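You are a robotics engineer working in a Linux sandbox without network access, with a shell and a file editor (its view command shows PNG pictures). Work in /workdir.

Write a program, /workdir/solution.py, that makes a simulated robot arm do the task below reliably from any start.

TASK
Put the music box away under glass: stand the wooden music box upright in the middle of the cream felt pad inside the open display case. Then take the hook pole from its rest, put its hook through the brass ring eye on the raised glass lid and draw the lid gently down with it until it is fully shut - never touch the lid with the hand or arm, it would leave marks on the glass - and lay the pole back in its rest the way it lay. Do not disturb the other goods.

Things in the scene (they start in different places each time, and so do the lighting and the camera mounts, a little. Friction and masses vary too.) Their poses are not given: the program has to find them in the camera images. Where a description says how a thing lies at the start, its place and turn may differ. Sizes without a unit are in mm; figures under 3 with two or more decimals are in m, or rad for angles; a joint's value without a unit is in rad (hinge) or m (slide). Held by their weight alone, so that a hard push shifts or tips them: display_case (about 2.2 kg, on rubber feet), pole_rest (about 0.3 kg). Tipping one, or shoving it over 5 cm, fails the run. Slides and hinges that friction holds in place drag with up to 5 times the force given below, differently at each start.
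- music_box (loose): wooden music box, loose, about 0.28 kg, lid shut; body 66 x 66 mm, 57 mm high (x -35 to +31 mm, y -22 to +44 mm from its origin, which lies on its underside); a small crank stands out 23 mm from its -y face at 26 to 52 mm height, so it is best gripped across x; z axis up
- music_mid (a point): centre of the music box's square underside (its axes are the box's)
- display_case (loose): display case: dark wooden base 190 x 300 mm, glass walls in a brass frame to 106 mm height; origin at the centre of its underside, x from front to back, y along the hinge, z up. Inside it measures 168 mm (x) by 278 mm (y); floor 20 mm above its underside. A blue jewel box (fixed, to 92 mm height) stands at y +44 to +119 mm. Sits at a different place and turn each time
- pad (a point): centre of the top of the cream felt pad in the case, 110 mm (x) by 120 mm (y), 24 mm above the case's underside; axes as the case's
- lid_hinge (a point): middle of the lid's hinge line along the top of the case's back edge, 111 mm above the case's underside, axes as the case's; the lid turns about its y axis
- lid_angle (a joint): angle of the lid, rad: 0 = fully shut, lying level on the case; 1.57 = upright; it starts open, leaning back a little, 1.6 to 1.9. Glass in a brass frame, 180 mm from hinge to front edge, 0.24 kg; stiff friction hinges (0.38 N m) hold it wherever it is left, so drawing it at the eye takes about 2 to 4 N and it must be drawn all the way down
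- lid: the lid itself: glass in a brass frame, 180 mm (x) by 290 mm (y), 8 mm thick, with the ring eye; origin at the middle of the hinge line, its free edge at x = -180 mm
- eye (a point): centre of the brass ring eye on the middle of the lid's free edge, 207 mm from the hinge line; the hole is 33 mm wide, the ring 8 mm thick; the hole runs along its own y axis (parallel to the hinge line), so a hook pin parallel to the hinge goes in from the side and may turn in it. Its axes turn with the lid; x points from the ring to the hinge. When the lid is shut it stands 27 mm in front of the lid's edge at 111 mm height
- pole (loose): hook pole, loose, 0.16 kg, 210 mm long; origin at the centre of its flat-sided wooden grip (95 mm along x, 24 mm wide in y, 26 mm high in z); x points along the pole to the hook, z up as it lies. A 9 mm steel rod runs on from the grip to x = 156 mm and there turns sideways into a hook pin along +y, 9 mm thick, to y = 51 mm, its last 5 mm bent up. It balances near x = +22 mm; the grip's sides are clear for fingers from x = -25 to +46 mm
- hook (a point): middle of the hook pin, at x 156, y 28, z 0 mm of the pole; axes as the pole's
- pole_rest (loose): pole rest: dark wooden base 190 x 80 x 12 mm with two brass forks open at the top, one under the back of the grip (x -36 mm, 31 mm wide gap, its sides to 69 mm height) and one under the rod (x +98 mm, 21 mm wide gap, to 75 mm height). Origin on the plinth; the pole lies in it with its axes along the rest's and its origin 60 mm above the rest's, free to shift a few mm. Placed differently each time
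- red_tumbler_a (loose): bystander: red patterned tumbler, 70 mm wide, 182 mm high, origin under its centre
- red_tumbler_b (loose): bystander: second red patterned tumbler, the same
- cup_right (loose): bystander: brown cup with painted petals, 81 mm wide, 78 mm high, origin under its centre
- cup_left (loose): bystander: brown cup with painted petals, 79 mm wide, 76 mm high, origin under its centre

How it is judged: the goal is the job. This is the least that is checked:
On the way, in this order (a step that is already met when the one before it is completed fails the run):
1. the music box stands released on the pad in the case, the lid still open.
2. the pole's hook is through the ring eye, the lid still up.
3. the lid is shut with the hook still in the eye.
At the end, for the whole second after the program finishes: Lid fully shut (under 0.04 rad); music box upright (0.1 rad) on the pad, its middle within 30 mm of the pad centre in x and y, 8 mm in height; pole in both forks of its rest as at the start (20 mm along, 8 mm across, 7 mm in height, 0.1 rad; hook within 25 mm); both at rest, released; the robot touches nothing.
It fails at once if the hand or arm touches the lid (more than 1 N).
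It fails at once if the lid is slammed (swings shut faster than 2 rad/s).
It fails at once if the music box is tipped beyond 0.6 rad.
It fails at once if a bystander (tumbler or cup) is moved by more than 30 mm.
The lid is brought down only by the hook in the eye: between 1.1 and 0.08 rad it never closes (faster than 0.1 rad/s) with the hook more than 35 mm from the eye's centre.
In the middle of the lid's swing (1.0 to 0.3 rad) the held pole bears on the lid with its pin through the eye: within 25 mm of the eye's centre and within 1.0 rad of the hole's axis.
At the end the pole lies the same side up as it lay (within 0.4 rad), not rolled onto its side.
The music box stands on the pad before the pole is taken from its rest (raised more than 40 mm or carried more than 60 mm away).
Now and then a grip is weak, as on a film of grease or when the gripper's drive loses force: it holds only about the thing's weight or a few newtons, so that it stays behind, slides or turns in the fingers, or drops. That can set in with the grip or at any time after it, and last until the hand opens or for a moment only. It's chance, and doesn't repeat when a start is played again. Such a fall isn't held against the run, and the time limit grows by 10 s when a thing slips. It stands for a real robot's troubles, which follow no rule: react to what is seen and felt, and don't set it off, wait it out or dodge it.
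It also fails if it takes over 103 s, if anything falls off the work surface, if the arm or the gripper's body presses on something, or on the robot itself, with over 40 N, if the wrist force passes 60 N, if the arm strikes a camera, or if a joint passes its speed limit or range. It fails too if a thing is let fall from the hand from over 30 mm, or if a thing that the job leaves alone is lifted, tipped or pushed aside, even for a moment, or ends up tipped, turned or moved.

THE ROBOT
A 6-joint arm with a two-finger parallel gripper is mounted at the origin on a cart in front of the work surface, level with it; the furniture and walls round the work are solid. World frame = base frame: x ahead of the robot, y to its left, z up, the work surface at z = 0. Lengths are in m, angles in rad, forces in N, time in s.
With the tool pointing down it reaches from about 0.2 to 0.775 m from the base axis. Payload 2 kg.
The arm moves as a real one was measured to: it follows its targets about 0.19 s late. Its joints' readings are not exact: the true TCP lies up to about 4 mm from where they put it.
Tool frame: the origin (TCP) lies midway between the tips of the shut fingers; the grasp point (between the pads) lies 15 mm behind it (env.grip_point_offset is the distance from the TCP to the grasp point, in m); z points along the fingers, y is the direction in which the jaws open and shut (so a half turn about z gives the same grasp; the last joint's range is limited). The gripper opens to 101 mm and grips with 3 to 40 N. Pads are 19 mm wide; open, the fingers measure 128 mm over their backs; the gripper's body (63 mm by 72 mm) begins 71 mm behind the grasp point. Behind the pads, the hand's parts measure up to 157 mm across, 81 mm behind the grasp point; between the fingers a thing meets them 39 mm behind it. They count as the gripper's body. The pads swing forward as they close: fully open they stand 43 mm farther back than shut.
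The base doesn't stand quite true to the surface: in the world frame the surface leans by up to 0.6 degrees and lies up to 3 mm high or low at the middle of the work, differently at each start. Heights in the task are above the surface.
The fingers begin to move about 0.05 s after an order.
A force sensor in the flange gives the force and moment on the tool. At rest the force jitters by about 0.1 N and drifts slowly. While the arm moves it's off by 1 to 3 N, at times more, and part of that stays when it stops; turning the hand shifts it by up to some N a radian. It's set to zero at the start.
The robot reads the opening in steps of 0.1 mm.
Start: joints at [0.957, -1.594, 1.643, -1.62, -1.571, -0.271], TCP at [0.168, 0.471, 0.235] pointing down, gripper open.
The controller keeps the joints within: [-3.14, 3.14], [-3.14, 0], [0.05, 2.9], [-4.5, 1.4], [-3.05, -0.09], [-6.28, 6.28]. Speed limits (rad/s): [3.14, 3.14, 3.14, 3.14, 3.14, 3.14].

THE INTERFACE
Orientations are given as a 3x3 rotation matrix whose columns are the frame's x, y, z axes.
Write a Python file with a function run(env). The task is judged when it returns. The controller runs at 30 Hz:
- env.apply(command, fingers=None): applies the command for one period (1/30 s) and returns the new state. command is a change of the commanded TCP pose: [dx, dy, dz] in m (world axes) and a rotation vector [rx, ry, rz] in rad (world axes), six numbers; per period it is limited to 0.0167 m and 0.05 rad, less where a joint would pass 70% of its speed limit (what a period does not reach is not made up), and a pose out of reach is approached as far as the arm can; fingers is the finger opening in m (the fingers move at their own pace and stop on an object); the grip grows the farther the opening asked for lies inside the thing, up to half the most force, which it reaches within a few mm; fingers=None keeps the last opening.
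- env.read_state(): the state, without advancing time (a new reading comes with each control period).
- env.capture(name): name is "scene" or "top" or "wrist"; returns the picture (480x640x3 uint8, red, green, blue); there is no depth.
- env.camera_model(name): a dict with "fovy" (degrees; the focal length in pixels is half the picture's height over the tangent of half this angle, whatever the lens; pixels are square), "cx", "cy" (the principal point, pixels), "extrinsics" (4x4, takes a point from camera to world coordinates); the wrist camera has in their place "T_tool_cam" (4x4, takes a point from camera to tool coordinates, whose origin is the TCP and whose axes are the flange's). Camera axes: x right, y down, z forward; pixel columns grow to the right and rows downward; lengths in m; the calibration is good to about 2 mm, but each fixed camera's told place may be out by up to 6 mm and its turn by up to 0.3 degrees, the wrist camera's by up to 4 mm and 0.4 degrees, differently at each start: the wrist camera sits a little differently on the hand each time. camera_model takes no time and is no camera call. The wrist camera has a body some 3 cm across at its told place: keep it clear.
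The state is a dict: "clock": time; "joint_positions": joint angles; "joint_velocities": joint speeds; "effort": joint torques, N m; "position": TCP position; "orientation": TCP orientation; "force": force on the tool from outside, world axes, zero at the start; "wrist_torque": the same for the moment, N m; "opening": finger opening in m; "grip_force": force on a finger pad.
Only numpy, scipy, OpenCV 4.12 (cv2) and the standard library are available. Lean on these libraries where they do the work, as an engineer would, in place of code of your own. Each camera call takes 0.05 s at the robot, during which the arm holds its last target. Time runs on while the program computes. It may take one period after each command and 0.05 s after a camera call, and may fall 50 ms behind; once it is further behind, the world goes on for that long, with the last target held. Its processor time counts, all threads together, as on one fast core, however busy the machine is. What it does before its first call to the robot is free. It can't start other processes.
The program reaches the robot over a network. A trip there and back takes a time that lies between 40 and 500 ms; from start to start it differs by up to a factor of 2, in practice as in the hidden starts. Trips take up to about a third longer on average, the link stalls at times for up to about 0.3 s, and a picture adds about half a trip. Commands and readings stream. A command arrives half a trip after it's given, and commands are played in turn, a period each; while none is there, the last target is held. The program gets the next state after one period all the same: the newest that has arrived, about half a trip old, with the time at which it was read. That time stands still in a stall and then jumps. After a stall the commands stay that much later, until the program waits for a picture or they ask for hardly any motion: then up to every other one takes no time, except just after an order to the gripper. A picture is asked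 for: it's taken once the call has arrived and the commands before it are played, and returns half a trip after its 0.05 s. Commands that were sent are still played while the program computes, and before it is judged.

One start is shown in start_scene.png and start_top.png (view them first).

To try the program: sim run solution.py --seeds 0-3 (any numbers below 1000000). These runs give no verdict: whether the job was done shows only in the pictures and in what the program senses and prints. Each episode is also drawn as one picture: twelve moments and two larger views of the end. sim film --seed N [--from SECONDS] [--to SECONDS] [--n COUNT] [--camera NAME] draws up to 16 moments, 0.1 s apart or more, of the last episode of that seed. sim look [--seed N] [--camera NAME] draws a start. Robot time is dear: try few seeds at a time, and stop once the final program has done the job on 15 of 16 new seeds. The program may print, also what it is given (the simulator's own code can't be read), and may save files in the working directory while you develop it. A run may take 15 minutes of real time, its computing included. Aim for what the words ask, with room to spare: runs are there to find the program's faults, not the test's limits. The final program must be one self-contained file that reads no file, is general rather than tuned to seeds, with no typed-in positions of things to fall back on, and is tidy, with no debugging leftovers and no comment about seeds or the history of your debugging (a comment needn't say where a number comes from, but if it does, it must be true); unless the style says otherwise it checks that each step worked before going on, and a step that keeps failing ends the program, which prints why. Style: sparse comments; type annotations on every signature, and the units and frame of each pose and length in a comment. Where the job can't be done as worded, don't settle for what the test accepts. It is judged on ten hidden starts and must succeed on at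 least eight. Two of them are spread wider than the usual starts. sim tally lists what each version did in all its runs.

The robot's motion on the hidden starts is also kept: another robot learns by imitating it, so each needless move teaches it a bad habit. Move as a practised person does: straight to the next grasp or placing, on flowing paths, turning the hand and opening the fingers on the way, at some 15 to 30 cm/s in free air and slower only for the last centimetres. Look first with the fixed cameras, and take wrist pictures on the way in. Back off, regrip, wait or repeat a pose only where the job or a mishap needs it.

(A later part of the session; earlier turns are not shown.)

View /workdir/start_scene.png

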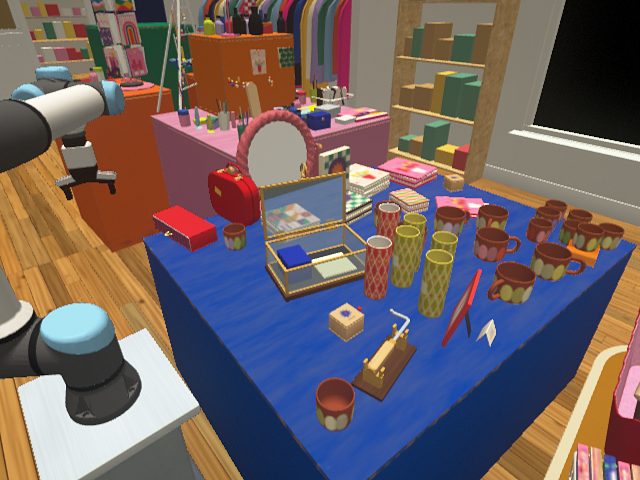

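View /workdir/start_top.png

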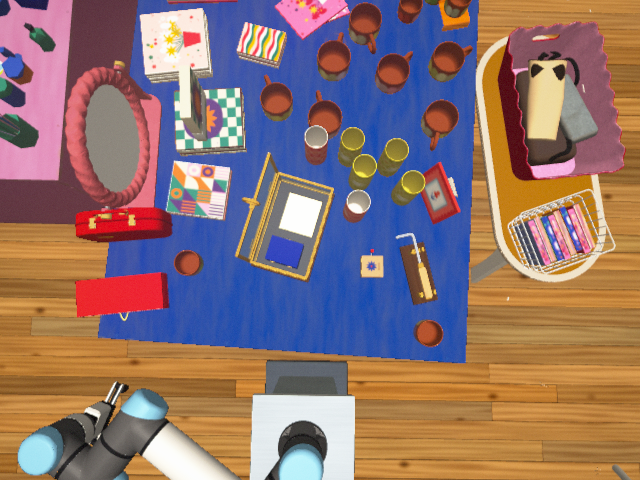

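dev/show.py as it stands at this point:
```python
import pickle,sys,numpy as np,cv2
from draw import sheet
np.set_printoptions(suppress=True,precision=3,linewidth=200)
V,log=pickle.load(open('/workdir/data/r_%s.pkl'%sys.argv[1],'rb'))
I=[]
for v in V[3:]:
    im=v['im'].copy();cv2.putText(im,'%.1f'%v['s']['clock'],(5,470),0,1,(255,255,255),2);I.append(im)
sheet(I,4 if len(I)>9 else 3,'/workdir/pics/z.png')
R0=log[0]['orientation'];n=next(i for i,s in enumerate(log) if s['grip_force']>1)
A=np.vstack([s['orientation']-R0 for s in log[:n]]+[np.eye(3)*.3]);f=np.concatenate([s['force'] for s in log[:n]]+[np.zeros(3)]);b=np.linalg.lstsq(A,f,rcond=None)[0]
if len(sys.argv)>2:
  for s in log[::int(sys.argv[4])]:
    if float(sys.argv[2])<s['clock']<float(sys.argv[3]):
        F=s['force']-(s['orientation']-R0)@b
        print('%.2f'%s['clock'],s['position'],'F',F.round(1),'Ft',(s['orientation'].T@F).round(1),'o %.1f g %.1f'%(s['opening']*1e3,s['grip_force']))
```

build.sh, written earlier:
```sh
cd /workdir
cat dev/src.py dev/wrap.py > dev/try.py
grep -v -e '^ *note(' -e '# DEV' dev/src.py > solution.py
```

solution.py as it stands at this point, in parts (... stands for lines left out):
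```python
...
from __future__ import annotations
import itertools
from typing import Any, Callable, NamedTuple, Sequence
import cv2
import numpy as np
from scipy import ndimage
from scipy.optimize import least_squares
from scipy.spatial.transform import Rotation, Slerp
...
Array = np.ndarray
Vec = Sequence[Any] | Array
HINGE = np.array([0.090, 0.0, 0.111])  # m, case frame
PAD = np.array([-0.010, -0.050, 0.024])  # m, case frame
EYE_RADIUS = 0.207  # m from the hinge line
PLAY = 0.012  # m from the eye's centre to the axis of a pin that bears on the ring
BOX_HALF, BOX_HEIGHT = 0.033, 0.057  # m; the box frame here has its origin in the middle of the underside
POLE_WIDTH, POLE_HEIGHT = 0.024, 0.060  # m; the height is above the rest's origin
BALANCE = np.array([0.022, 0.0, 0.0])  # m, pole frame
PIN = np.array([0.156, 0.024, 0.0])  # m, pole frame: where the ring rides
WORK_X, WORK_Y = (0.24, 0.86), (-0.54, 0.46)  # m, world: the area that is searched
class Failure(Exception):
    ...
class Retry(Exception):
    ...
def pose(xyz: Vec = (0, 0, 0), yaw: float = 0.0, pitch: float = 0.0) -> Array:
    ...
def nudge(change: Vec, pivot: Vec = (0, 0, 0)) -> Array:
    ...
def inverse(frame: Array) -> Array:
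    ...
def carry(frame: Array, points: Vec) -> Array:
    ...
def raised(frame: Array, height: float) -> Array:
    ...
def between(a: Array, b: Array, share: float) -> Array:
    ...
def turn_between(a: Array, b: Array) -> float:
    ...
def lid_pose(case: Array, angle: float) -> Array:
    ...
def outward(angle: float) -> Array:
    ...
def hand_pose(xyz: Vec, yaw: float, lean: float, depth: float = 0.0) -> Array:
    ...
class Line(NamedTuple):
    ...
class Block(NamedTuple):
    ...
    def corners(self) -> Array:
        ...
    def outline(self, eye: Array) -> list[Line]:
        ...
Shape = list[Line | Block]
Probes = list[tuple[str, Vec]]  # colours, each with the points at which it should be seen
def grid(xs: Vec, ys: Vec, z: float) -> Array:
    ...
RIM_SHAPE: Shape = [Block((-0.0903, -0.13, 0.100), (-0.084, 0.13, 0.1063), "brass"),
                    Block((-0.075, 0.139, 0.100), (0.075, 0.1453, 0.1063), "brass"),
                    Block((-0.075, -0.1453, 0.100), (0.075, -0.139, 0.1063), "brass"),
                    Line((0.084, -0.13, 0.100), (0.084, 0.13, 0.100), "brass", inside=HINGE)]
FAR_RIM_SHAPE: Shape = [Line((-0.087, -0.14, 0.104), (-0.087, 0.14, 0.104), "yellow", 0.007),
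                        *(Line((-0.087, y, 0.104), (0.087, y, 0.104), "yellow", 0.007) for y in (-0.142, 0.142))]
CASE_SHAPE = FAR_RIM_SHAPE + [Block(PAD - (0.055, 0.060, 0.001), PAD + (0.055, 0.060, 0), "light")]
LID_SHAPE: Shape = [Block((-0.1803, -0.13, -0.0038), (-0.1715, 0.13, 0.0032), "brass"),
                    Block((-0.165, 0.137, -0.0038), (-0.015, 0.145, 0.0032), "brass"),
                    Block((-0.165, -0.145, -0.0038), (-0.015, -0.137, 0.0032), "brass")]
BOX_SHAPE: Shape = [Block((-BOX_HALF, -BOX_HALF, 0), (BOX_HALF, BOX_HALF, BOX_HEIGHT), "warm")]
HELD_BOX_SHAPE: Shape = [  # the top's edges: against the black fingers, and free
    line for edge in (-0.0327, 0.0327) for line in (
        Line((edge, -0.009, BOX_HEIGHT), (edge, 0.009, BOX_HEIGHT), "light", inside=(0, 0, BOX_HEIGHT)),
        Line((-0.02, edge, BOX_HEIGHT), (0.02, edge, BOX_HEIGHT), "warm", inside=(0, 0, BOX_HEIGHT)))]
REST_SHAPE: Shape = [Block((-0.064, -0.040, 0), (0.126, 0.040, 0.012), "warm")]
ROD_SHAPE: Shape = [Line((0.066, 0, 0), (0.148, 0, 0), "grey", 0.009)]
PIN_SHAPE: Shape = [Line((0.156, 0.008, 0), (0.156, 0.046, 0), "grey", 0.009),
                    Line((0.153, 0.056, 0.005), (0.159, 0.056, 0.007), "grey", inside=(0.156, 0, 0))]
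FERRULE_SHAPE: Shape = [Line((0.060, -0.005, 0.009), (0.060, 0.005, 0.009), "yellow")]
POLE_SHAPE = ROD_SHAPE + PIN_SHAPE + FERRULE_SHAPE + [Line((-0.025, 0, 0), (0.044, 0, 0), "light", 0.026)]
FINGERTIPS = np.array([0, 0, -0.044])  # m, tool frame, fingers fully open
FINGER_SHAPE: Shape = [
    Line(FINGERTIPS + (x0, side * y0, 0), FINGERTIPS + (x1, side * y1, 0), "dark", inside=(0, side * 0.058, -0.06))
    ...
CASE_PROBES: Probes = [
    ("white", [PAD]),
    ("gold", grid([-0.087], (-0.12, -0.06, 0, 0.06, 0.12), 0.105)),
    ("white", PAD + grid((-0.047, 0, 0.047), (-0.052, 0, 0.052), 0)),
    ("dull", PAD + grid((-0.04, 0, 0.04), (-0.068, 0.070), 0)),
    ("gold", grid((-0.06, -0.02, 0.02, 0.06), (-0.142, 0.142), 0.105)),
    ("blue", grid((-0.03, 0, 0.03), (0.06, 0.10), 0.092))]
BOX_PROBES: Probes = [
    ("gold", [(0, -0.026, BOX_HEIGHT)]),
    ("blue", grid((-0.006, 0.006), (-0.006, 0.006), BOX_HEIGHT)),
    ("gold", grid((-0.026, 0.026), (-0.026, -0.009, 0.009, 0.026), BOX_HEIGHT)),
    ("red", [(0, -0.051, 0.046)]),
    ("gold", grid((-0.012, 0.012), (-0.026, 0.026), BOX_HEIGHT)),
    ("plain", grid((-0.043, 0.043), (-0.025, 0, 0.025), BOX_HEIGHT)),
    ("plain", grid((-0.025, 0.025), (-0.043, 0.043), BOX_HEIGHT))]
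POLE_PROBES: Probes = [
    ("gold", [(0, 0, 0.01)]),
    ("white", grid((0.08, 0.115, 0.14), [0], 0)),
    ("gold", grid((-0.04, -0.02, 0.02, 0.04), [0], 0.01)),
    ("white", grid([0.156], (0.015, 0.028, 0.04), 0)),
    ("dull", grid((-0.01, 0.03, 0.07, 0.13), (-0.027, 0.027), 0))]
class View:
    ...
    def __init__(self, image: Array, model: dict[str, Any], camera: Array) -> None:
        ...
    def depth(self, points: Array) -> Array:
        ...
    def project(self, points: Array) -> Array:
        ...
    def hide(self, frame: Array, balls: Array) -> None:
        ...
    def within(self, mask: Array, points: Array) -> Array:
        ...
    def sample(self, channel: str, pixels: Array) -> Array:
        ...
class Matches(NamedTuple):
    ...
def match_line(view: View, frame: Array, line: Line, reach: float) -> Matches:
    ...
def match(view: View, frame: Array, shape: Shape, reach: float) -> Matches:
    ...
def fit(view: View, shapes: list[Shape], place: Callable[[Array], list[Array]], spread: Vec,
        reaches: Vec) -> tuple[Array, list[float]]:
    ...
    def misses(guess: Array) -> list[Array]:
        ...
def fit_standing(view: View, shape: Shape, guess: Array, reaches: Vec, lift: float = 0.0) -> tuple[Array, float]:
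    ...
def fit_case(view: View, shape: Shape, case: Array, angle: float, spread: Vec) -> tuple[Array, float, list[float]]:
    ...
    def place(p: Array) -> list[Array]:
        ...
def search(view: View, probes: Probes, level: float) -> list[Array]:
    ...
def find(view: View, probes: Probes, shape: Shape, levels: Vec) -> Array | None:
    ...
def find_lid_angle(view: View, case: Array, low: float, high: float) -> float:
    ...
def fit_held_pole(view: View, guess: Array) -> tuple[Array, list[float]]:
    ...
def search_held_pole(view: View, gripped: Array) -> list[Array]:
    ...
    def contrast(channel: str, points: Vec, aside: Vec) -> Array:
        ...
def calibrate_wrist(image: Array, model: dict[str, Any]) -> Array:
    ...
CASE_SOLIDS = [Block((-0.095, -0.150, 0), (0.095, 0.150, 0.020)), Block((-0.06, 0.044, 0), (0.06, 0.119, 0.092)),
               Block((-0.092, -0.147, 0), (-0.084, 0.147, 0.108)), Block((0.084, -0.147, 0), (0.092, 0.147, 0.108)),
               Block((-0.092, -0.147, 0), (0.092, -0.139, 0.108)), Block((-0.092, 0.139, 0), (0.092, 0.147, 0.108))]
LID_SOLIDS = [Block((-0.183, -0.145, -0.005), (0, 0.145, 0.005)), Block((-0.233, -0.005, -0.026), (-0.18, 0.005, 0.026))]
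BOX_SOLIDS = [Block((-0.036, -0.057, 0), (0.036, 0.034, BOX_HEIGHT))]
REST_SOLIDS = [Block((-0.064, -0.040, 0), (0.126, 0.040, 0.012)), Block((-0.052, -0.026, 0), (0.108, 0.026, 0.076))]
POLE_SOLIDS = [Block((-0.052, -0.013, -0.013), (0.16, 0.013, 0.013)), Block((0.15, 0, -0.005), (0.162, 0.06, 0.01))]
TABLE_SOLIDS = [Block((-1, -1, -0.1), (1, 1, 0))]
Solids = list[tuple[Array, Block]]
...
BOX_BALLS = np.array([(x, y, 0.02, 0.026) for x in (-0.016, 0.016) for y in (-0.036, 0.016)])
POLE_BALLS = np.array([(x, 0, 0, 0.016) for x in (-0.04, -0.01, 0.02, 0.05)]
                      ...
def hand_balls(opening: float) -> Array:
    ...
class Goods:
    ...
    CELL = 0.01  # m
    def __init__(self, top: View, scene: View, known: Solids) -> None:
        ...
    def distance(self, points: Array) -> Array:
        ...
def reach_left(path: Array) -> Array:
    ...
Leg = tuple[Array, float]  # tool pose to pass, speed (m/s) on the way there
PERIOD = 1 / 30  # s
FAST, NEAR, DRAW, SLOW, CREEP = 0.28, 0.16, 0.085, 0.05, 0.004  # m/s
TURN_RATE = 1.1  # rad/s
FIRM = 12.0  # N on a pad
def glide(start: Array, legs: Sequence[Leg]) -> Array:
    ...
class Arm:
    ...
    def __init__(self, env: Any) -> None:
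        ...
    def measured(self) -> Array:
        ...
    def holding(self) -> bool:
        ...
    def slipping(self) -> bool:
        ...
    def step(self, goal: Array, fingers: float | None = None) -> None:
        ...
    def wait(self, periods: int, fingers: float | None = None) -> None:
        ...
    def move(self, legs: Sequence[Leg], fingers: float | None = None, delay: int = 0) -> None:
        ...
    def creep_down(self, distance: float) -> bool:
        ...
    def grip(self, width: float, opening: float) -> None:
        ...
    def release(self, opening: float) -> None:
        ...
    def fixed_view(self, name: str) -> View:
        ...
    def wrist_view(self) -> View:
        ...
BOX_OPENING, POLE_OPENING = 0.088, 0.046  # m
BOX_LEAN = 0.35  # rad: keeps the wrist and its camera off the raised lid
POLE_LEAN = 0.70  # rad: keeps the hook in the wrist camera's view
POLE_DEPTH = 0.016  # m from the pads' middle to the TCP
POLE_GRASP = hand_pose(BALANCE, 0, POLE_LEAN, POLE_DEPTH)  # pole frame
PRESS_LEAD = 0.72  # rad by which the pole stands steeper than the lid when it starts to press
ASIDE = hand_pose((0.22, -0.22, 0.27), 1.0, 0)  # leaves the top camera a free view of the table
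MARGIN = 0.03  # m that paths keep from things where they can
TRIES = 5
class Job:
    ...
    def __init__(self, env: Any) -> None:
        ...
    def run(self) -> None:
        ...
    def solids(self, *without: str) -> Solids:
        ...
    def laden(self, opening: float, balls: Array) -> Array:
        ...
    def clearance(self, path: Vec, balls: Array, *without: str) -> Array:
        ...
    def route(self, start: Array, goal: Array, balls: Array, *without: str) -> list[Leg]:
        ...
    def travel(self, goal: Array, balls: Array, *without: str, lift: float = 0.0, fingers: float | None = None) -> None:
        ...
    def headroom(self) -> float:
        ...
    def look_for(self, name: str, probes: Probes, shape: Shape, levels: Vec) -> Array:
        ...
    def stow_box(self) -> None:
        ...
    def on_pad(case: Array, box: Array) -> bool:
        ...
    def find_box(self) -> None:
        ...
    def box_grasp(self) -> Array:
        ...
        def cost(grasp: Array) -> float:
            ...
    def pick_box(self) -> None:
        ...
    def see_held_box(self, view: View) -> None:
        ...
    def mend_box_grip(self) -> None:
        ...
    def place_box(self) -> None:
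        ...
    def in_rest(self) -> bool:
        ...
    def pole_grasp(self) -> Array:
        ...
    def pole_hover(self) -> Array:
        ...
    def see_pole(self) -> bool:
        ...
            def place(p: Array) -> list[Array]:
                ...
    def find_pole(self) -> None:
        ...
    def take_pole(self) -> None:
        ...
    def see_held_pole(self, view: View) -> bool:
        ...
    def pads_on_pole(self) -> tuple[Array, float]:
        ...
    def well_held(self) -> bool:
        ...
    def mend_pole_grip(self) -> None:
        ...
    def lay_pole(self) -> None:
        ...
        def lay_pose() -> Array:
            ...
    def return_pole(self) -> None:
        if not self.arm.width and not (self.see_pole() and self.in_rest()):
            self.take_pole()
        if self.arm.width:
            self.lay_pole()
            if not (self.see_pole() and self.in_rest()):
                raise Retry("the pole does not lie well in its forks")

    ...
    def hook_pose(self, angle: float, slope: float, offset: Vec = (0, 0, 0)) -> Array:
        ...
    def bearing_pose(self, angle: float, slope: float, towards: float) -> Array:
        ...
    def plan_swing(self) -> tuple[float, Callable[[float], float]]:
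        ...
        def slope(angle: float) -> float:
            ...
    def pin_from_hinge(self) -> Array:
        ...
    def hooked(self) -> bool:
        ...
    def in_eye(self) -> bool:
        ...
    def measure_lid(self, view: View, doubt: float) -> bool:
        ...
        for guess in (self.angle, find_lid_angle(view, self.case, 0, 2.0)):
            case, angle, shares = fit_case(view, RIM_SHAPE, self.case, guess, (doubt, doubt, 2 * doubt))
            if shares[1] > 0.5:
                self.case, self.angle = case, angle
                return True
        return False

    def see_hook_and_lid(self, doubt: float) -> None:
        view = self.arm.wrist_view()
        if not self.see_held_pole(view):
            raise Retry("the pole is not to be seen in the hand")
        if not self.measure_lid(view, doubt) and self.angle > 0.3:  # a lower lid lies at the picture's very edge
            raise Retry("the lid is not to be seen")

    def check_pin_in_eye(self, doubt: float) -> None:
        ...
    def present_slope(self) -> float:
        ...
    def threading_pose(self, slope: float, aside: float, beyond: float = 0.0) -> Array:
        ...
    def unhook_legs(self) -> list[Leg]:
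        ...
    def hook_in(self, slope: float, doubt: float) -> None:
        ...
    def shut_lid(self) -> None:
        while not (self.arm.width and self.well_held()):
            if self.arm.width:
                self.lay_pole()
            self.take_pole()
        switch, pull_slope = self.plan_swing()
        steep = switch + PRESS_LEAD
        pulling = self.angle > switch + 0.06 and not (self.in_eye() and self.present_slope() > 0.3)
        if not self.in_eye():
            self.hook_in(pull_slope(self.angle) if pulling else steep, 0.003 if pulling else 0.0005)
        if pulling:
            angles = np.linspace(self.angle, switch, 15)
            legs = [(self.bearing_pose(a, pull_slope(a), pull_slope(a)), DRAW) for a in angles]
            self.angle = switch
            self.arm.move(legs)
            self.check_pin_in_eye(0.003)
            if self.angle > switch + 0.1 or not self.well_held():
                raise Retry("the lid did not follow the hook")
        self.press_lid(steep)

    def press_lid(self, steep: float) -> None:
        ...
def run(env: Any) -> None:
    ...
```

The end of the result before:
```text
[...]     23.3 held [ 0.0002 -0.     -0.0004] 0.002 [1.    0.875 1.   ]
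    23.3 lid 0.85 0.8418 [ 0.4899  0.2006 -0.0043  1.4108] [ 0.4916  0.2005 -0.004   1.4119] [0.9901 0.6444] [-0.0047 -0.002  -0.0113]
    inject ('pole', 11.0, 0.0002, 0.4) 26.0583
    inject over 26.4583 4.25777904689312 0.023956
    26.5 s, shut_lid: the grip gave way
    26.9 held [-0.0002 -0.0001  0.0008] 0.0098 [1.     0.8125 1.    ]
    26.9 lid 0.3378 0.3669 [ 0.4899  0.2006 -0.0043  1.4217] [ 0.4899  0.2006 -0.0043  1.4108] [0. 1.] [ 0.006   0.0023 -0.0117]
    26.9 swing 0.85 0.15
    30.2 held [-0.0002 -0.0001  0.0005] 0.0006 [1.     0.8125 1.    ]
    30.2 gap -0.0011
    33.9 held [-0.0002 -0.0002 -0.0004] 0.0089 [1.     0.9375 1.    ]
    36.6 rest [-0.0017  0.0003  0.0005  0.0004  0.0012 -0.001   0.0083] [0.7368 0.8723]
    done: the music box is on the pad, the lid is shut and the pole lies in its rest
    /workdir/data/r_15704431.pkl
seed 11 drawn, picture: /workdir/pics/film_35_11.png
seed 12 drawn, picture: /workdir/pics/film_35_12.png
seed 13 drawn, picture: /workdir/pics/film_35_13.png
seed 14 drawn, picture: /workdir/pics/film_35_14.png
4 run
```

```bash
cd /workdir; python3 dev/show.py 15688568; cp pics/z.png pics/z2.png; python3 dev/show.py 15704697
```

View /workdir/pics/z2.png

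View /workdir/pics/z.png

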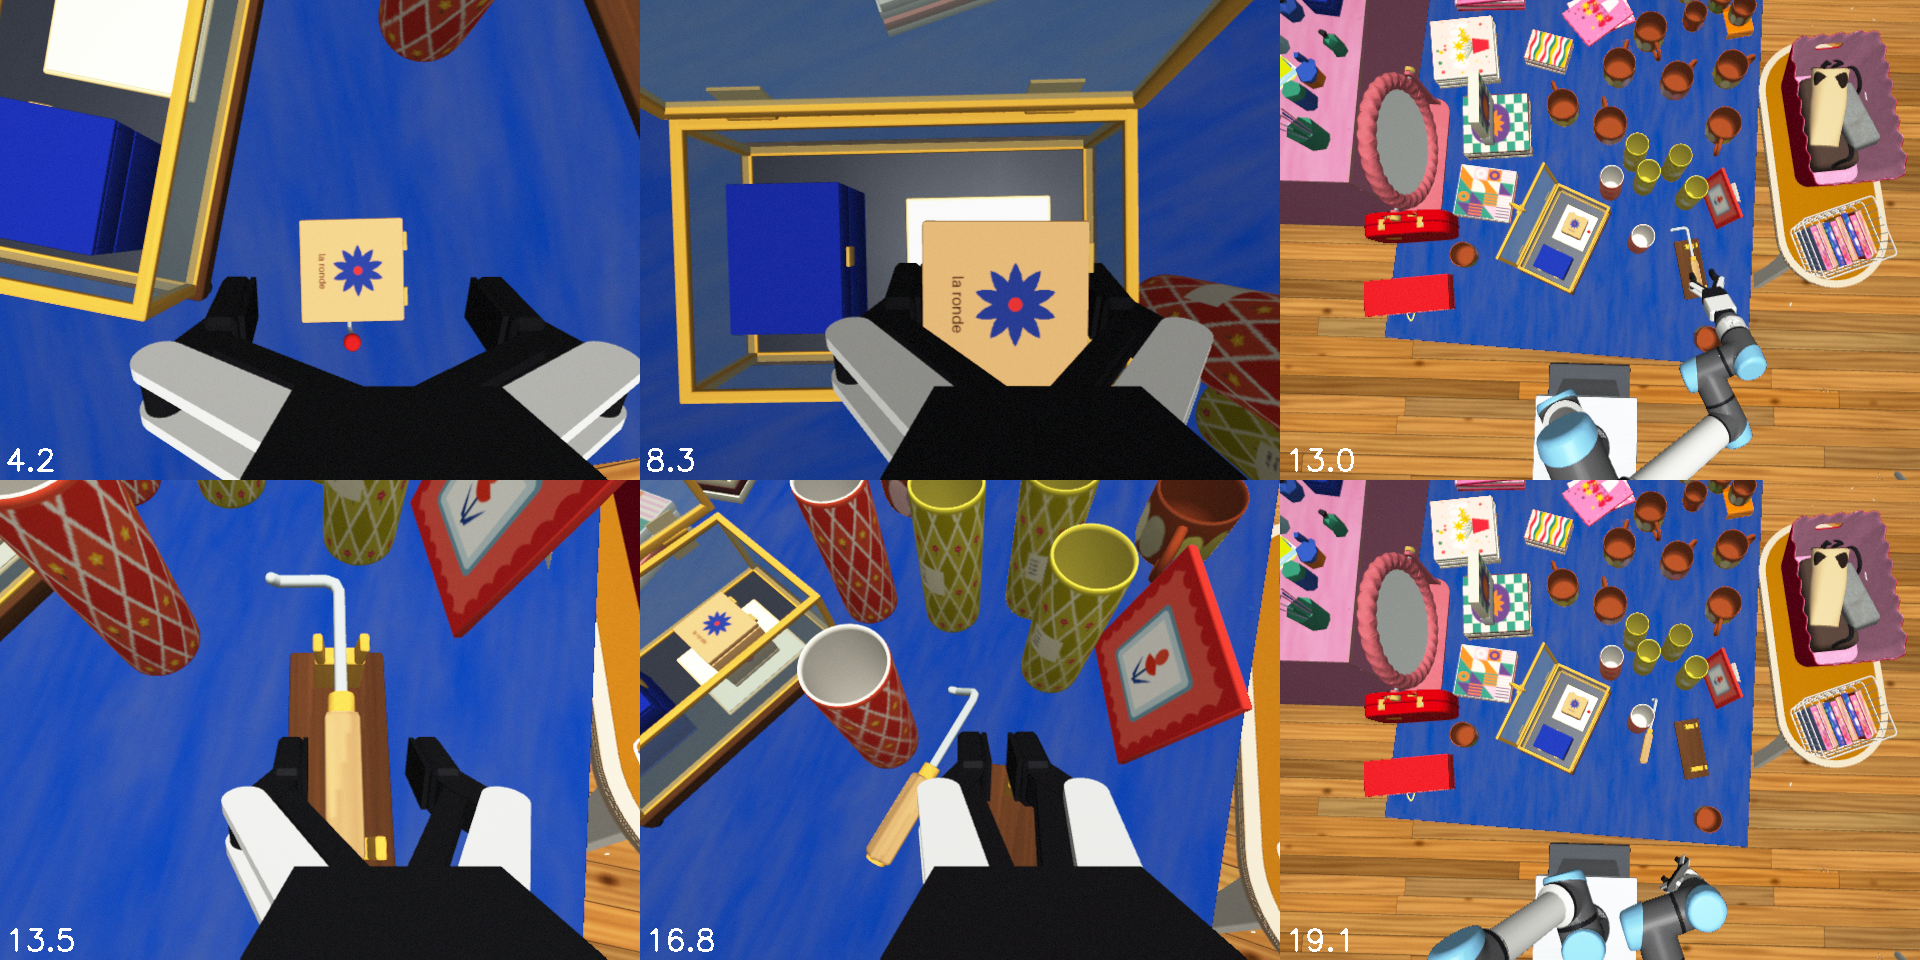

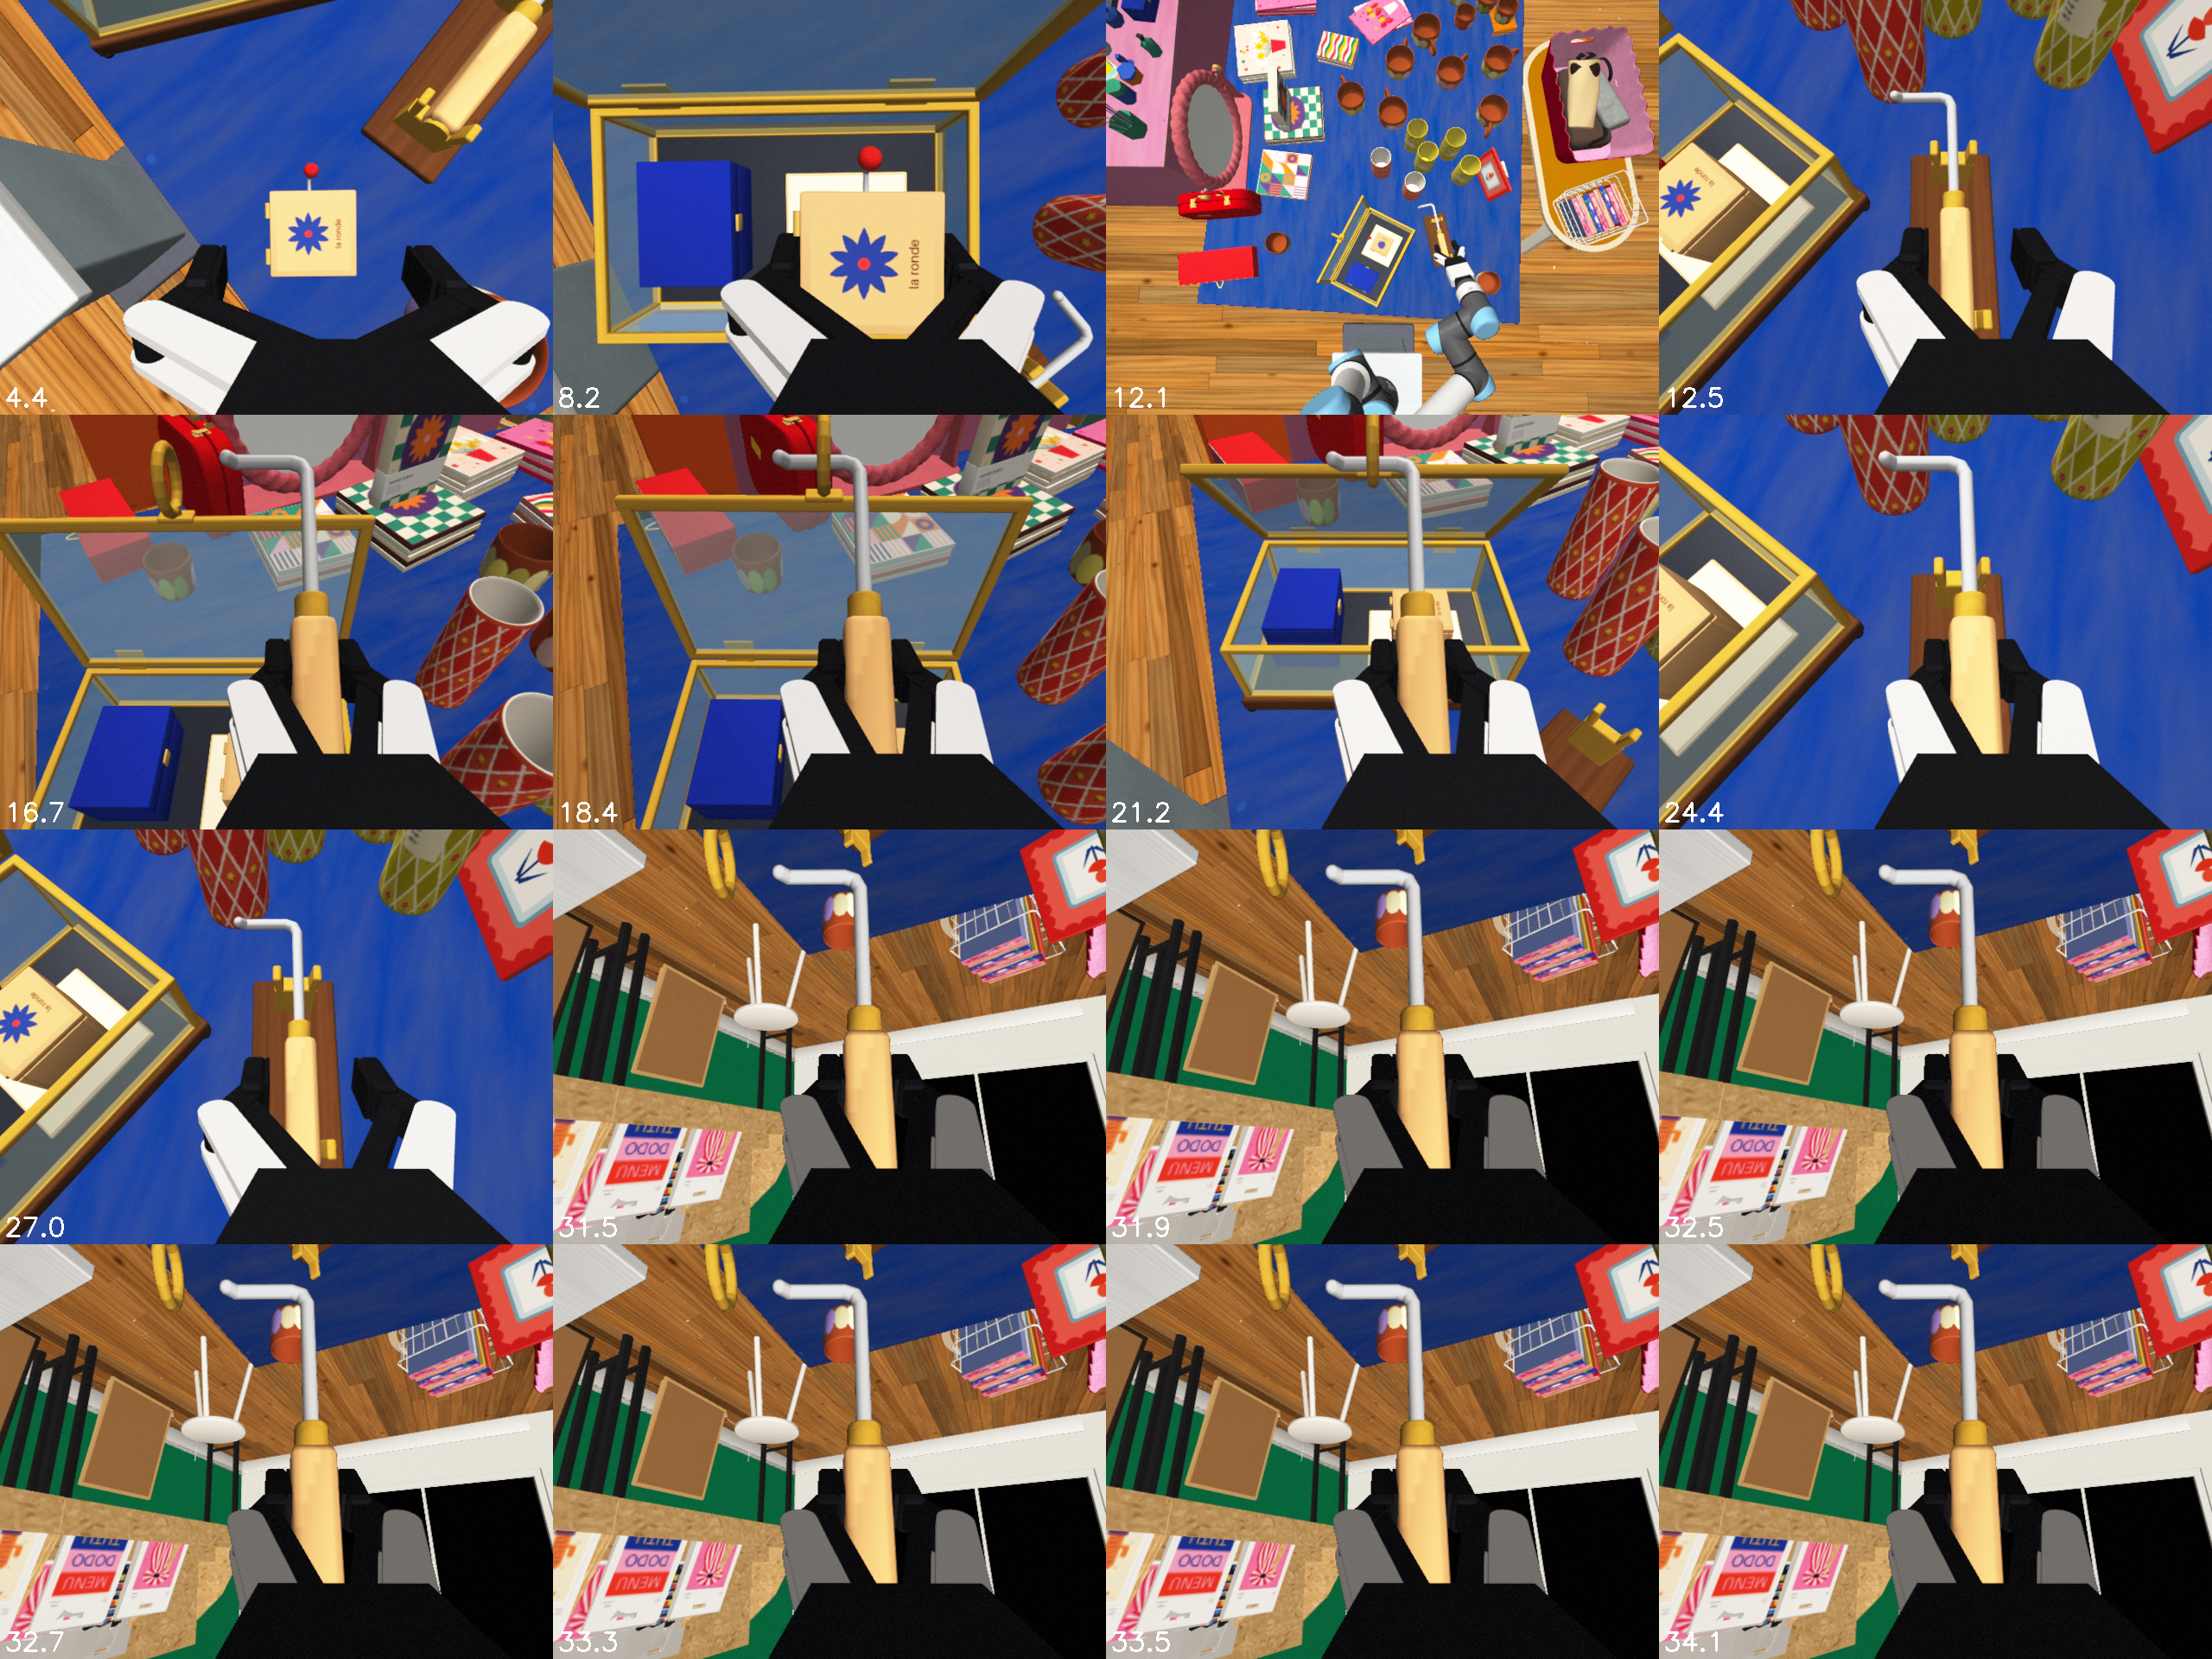

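```bash
cd /workdir; python3 dev/show.py 15688568 5.4 10.2 3 | cut -c1-150; python3 - <<'E'
s=open('dev/src.py').read()
def rep(a,b):
    global s
    assert s.count(a)>=1,a
    s=s.replace(a,b)
rep('''        if not self.measure_lid(view, doubt) and self.angle > 0.3:  # a lower lid lies at the picture's very edge
''','''        if not self.measure_lid(view, doubt) and self.present_slope() < 0.3:  # a steep pole has the lid out of view
''')
rep('''            self.take_pole()
        switch, pull_slope''','''            self.take_pole()
            if 0.4 < self.angle < 1.5:
                self.see_lid_from_top()
        switch, pull_slope''')
rep('''    def see_hook_and_lid(''','''    def see_lid_from_top(self) -> None:
        top = self.arm.fixed_view("top")
        case, _ = fit_standing(top, FAR_RIM_SHAPE, inverse(self.top_error) @ self.case, (0.012, 0.005))
        guess = find_lid_angle(top, case, self.angle - 0.2, self.angle + 0.3)
        _, angle, shares = fit_case(top, FAR_RIM_SHAPE, case, guess, (0.002, 0, 0))
        note('toplid', self.angle, angle, shares)
        if min(shares) > 0.6:
            self.angle = angle

    def see_hook_and_lid(''')
open('dev/src.py','w').write(s)
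E
sh dev/build.sh; rm -f dev/q/*; sim run dev/try.py --seeds 100-111 > dev/o1.txt; grep -e ^seed -e peaks -e ' s, ' -e done -e stopped -e Error -e heldbox -e gap -e swing -e pkl dev/o1.txt | grep -v drawn | sed 's/(forces.*limit)//'
```

```text
5.47 [ 0.482 -0.056  0.017] F [-0.7 -0.4  0.8] Ft [-0.3  0.5 -1. ] o 88.0 g 0.0
5.58 [ 0.482 -0.055  0.016] F [ 0.5 -0.4  0.2] Ft [ 0.6  0.3 -0. ] o 76.9 g 0.0
5.67 [ 0.482 -0.055  0.016] F [-1.3  0.2 10. ] Ft [ 2.1 -0.  -9.8] o 65.7 g 17.5
5.78 [ 0.482 -0.056  0.016] F [-2.6  1.2  7.5] Ft [ 0.  -0.8 -8. ] o 65.7 g 24.6
5.88 [ 0.482 -0.056  0.016] F [-2.6  1.1  7.9] Ft [ 0.2 -0.6 -8.3] o 65.7 g 24.7
5.97 [ 0.482 -0.056  0.016] F [ 1.9 -0.   2.2] Ft [ 2.5 -0.3 -1.4] o 65.7 g 24.1
6.07 [ 0.481 -0.055  0.016] F [ 0.8  0.2 -3.2] Ft [-0.4 -0.3  3.3] o 65.7 g 24.0
6.17 [ 0.481 -0.055  0.021] F [-0.3  0.  -3.1] Ft [-1.4  0.   2.8] o 65.7 g 24.0
6.28 [ 0.481 -0.055  0.031] F [-0.9 -0.1 -3.9] Ft [-2.2  0.2  3.4] o 65.7 g 24.0
6.38 [ 0.483 -0.055  0.046] F [ 0.5 -0.8 -4.7] Ft [-1.   0.7  4.6] o 65.7 g 24.0
6.47 [ 0.486 -0.053  0.066] F [ 2.   0.4 -4.2] Ft [ 0.4 -0.7  4.6] o 65.7 g 24.0
6.58 [ 0.491 -0.051  0.089] F [-0.7 -0.3 -4.4] Ft [-2.1  0.3  3.9] o 65.7 g 24.0
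6.67 [ 0.497 -0.047  0.115] F [-0.4 -0.7 -2.3] Ft [-1.2  0.7  2. ] o 65.7 g 24.0
6.77 [ 0.503 -0.044  0.139] F [ 0.5 -0.1 -1.2] Ft [0.1 0.1 1.3] o 65.5 g 31.8
6.87 [ 0.512 -0.039  0.16 ] F [-1.1 -0.3 -1.1] Ft [-1.4  0.2  0.7] o 65.5 g 31.8
6.97 [ 0.523 -0.032  0.175] F [ 1.4  1.9 -1.4] Ft [ 1.  -1.8  1.8] o 65.5 g 31.8
7.07 [ 0.537 -0.024  0.181] F [ 1.5  0.2 -2.9] Ft [0.4 0.1 3.2] o 65.5 g 31.8
7.17 [ 0.554 -0.014  0.184] F [-2.5 -0.4 -2.6] Ft [-3.2 -0.3  1.6] o 65.5 g 31.8
7.27 [ 0.569 -0.005  0.185] F [-2.7 -0.6 -2.6] Ft [-3.4 -0.5  1.6] o 65.5 g 31.8
7.37 [0.586 0.005 0.185] F [-0.2 -1.1 -2.7] Ft [-1.6  0.9  2.3] o 65.5 g 31.8
7.47 [0.603 0.014 0.185] F [-0.   0.3 -1.8] Ft [-0.5 -0.3  1.8] o 65.5 g 31.8
7.58 [0.622 0.025 0.185] F [ 0.5 -0.1 -1.6] Ft [-0.2  0.4  1.6] o 65.5 g 31.8
7.67 [0.639 0.035 0.184] F [-0.3 -0.7 -2.3] Ft [-1.4  0.2  1.9] o 65.5 g 31.8
7.78 [0.656 0.044 0.18 ] F [ 0.6  0.1 -2.2] Ft [-0.3  0.4  2.2] o 65.5 g 31.8
7.88 [0.671 0.053 0.172] F [ 1.7  0.1 -3.7] Ft [-0.4  1.5  3.8] o 65.5 g 31.8
7.97 [0.681 0.059 0.165] F [-0.1  0.4 -2.8] Ft [-0.7 -0.3  2.8] o 65.5 g 31.8
8.34 [0.689 0.064 0.159] F [-0.9 -0.  -2.8] Ft [-1.4 -0.8  2.5] o 65.5 g 31.8
8.45 [0.689 0.064 0.159] F [-0.7  0.1 -2.8] Ft [-1.1 -0.7  2.5] o 65.5 g 31.8
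8.54 [0.689 0.064 0.159] F [-0.6  0.1 -2.9] Ft [-1.2 -0.5  2.7] o 65.5 g 31.8
8.63 [0.689 0.064 0.159] F [-0.8  0.1 -2.5] Ft [-1.  -0.8  2.2] o 65.5 g 31.8
8.75 [0.689 0.064 0.157] F [-0.2  1.  -2.3] Ft [ 0.  -0.5  2.4] o 65.5 g 31.8
8.84 [0.689 0.065 0.151] F [-1.2  0.4 -1.7] Ft [-0.7 -1.3  1.6] o 65.5 g 31.8
8.95 [0.689 0.066 0.14 ] F [-0.6 -1.3 -2.2] Ft [-2.1 -0.1  1.6] o 65.5 g 31.8
9.05 [0.689 0.066 0.125] F [ 0.6  0.8 -1.3] Ft [0.5 0.3 1.6] o 65.5 g 31.8
9.15 [0.689 0.066 0.11 ] F [ 0.  -0.5 -4.2] Ft [-1.8  0.2  3.8] o 65.5 g 31.8
9.24 [0.689 0.066 0.096] F [-0.5  0.1 -2.6] Ft [-1.  -0.5  2.4] o 65.5 g 31.8
9.34 [0.689 0.067 0.081] F [-0.8  0.7 -2.9] Ft [-0.6 -1.   2.9] o 65.5 g 31.8
9.44 [0.689 0.067 0.068] F [-0.7  0.2 -2.8] Ft [-1.  -0.7  2.6] o 65.5 g 31.8
9.55 [0.689 0.067 0.058] F [-0.  -0.4 -2.8] Ft [-1.3  0.1  2.5] o 65.5 g 31.8
9.64 [0.689 0.067 0.052] F [-0.2  0.  -2.5] Ft [-0.9 -0.2  2.3] o 65.5 g 31.8
9.74 [0.689 0.067 0.048] F [-0.2  0.3 -2.5] Ft [-0.7 -0.3  2.4] o 65.5 g 31.8
9.84 [0.689 0.067 0.047] F [-0.5  0.5 -2.5] Ft [-0.6 -0.7  2.5] o 65.5 g 31.8
9.95 [0.689 0.067 0.046] F [-1.1  0.   1.2] Ft [ 0.1 -1.  -1.3] o 68.5 g 0.0
10.04 [0.689 0.067 0.046] F [-0.8  0.1  1.1] Ft [ 0.2 -0.8 -1.1] o 79.9 g 0.0
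10.14 [0.689 0.067 0.046] F [-0.5  0.3  0.6] Ft [ 0.2 -0.6 -0.5] o 88.0 g 0.0
seed 100: ran (35.93 s, 0.81 s of it while the program computed)
  peaks : {'wrist_N': 13.16, 'joint_speed': 0.39}
    7.9 heldbox [-0.0001  0.0006 -0.0009] 1.0
    14.2 swing 0.73 0.15
    28.6 gap -0.0003
    done: the music box is on the pad, the lid is shut and the pole lies in its rest
    /workdir/data/r_15810702.pkl
seed 101: ran (37.47 s, 0.71 s of it while the program computed)
  peaks : {'wrist_N': 13.83, 'joint_speed': 0.39}
    8.0 heldbox [ 0.0001 -0.0001  0.0007] 1.0
    15.2 swing 0.85 0.15
    29.7 gap -0.0004
    done: the music box is on the pad, the lid is shut and the pole lies in its rest
    /workdir/data/r_15804981.pkl
seed 102: ran (35.28 s, 0.59 s of it while the program computed)
  peaks : {'wrist_N': 12.67, 'joint_speed': 0.35}
    7.9 heldbox [ 0.0001 -0.001  -0.0005] 1.0
    14.1 swing 0.73 0.15
    28.0 gap 0.0
    done: the music box is on the pad, the lid is shut and the pole lies in its rest
    /workdir/data/r_15803110.pkl
seed 103: ran (38.18 s, 0.76 s of it while the program computed)
  peaks : {'wrist_N': 12.39, 'joint_speed': 0.35}
    8.6 heldbox [-0.0001  0.001  -0.0002] 1.0
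    15.3 swing 0.85 0.15
    30.4 gap -0.0001
    done: the music box is on the pad, the lid is shut and the pole lies in its rest
    /workdir/data/r_15803952.pkl
seed 104: ran (36.22 s, 0.73 s of it while the program computed)
  peaks : {'wrist_N': 13.6, 'joint_speed': 0.36}
    8.3 heldbox [-0.0001 -0.0005 -0.0009] 1.0
    15.0 swing 0.67 0.15
    28.8 gap 0.0001
    done: the music box is on the pad, the lid is shut and the pole lies in its rest
    /workdir/data/r_15851873.pkl
seed 105: ran (35.65 s, 0.72 s of it while the program computed)
  peaks : {'wrist_N': 13.89, 'joint_speed': 0.36}
    7.6 heldbox [-0.0001  0.0017  0.0005] 1.0
    14.2 swing 0.85 0.15
    28.1 gap -0.0004
    done: the music box is on the pad, the lid is shut and the pole lies in its rest
    /workdir/data/r_15852260.pkl
seed 106: ran (36.94 s, 0.63 s of it while the program computed)
  peaks : {'wrist_N': 11.79, 'joint_speed': 0.35}
    7.8 heldbox [-0.0001  0.      0.0007] 1.0
    14.3 swing 0.79 0.15
    29.2 gap -0.0004
    done: the music box is on the pad, the lid is shut and the pole lies in its rest
    /workdir/data/r_15848326.pkl
seed 107: ran (37.15 s, 0.97 s of it while the program computed)
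  peaks : {'wrist_N': 11.2, 'joint_speed': 0.39}
    8.6 heldbox [ 0.0001 -0.0031  0.0002] 1.0
    15.2 swing 0.85 0.15
    29.4 gap -0.0004
    done: the music box is on the pad, the lid is shut and the pole lies in its rest
    /workdir/data/r_15857430.pkl
seed 108: ran (36.63 s, 0.64 s of it while the program computed)
  peaks : {'wrist_N': 13.32, 'joint_speed': 0.44}
    8.3 heldbox [ 0.0001 -0.0016 -0.0003] 1.0
    14.9 swing 0.85 0.15
    28.9 gap -0.0006
    done: the music box is on the pad, the lid is shut and the pole lies in its rest
    /workdir/data/r_15893850.pkl
seed 109: ran (36.3 s, 0.57 s of it while the program computed)
  peaks : {'wrist_N': 9.91, 'joint_speed': 0.47}
    8.1 heldbox [ 0.0002 -0.0013 -0.    ] 1.0
    14.7 swing 0.73 0.15
    28.8 gap -0.0005
    done: the music box is on the pad, the lid is shut and the pole lies in its rest
    /workdir/data/r_15898584.pkl
seed 110: ran (60.69 s, 1.74 s of it while the program computed)
  peaks : {'wrist_N': 50.8, 'joint_speed': 0.31}
    8.2 heldbox [ 0.0001 -0.0005 -0.0002] 1.0
    14.6 swing 0.73 0.15
    17.6 s, shut_lid: the pole has shifted in the hand
    24.9 swing 0.73 0.15
    28.0 s, shut_lid: the pole is not to be seen in the hand
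    35.3 swing 0.73 0.15
    38.3 s, shut_lid: the pole has shifted in the hand
    45.9 swing 0.73 0.15
    48.9 s, shut_lid: the pole is not to be seen in the hand
    56.2 swing 0.73 0.15
    59.1 s, shut_lid: the pole has shifted in the hand
    stopped: shut_lid failed 5 times
    /workdir/data/r_15926538.pkl
seed 111: ran (17.23 s, 0.88 s of it while the program computed)
  peaks : {'wrist_N': 7.98, 'joint_speed': 0.56}
    8.3 heldbox [ 0.0001 -0.0014 -0.0001] 1.0
    15.5 s, shut_lid: the pole was not under the hand
    stopped: the pole has fallen where the hand cannot get at it
    /workdir/data/r_15883249.pkl
```

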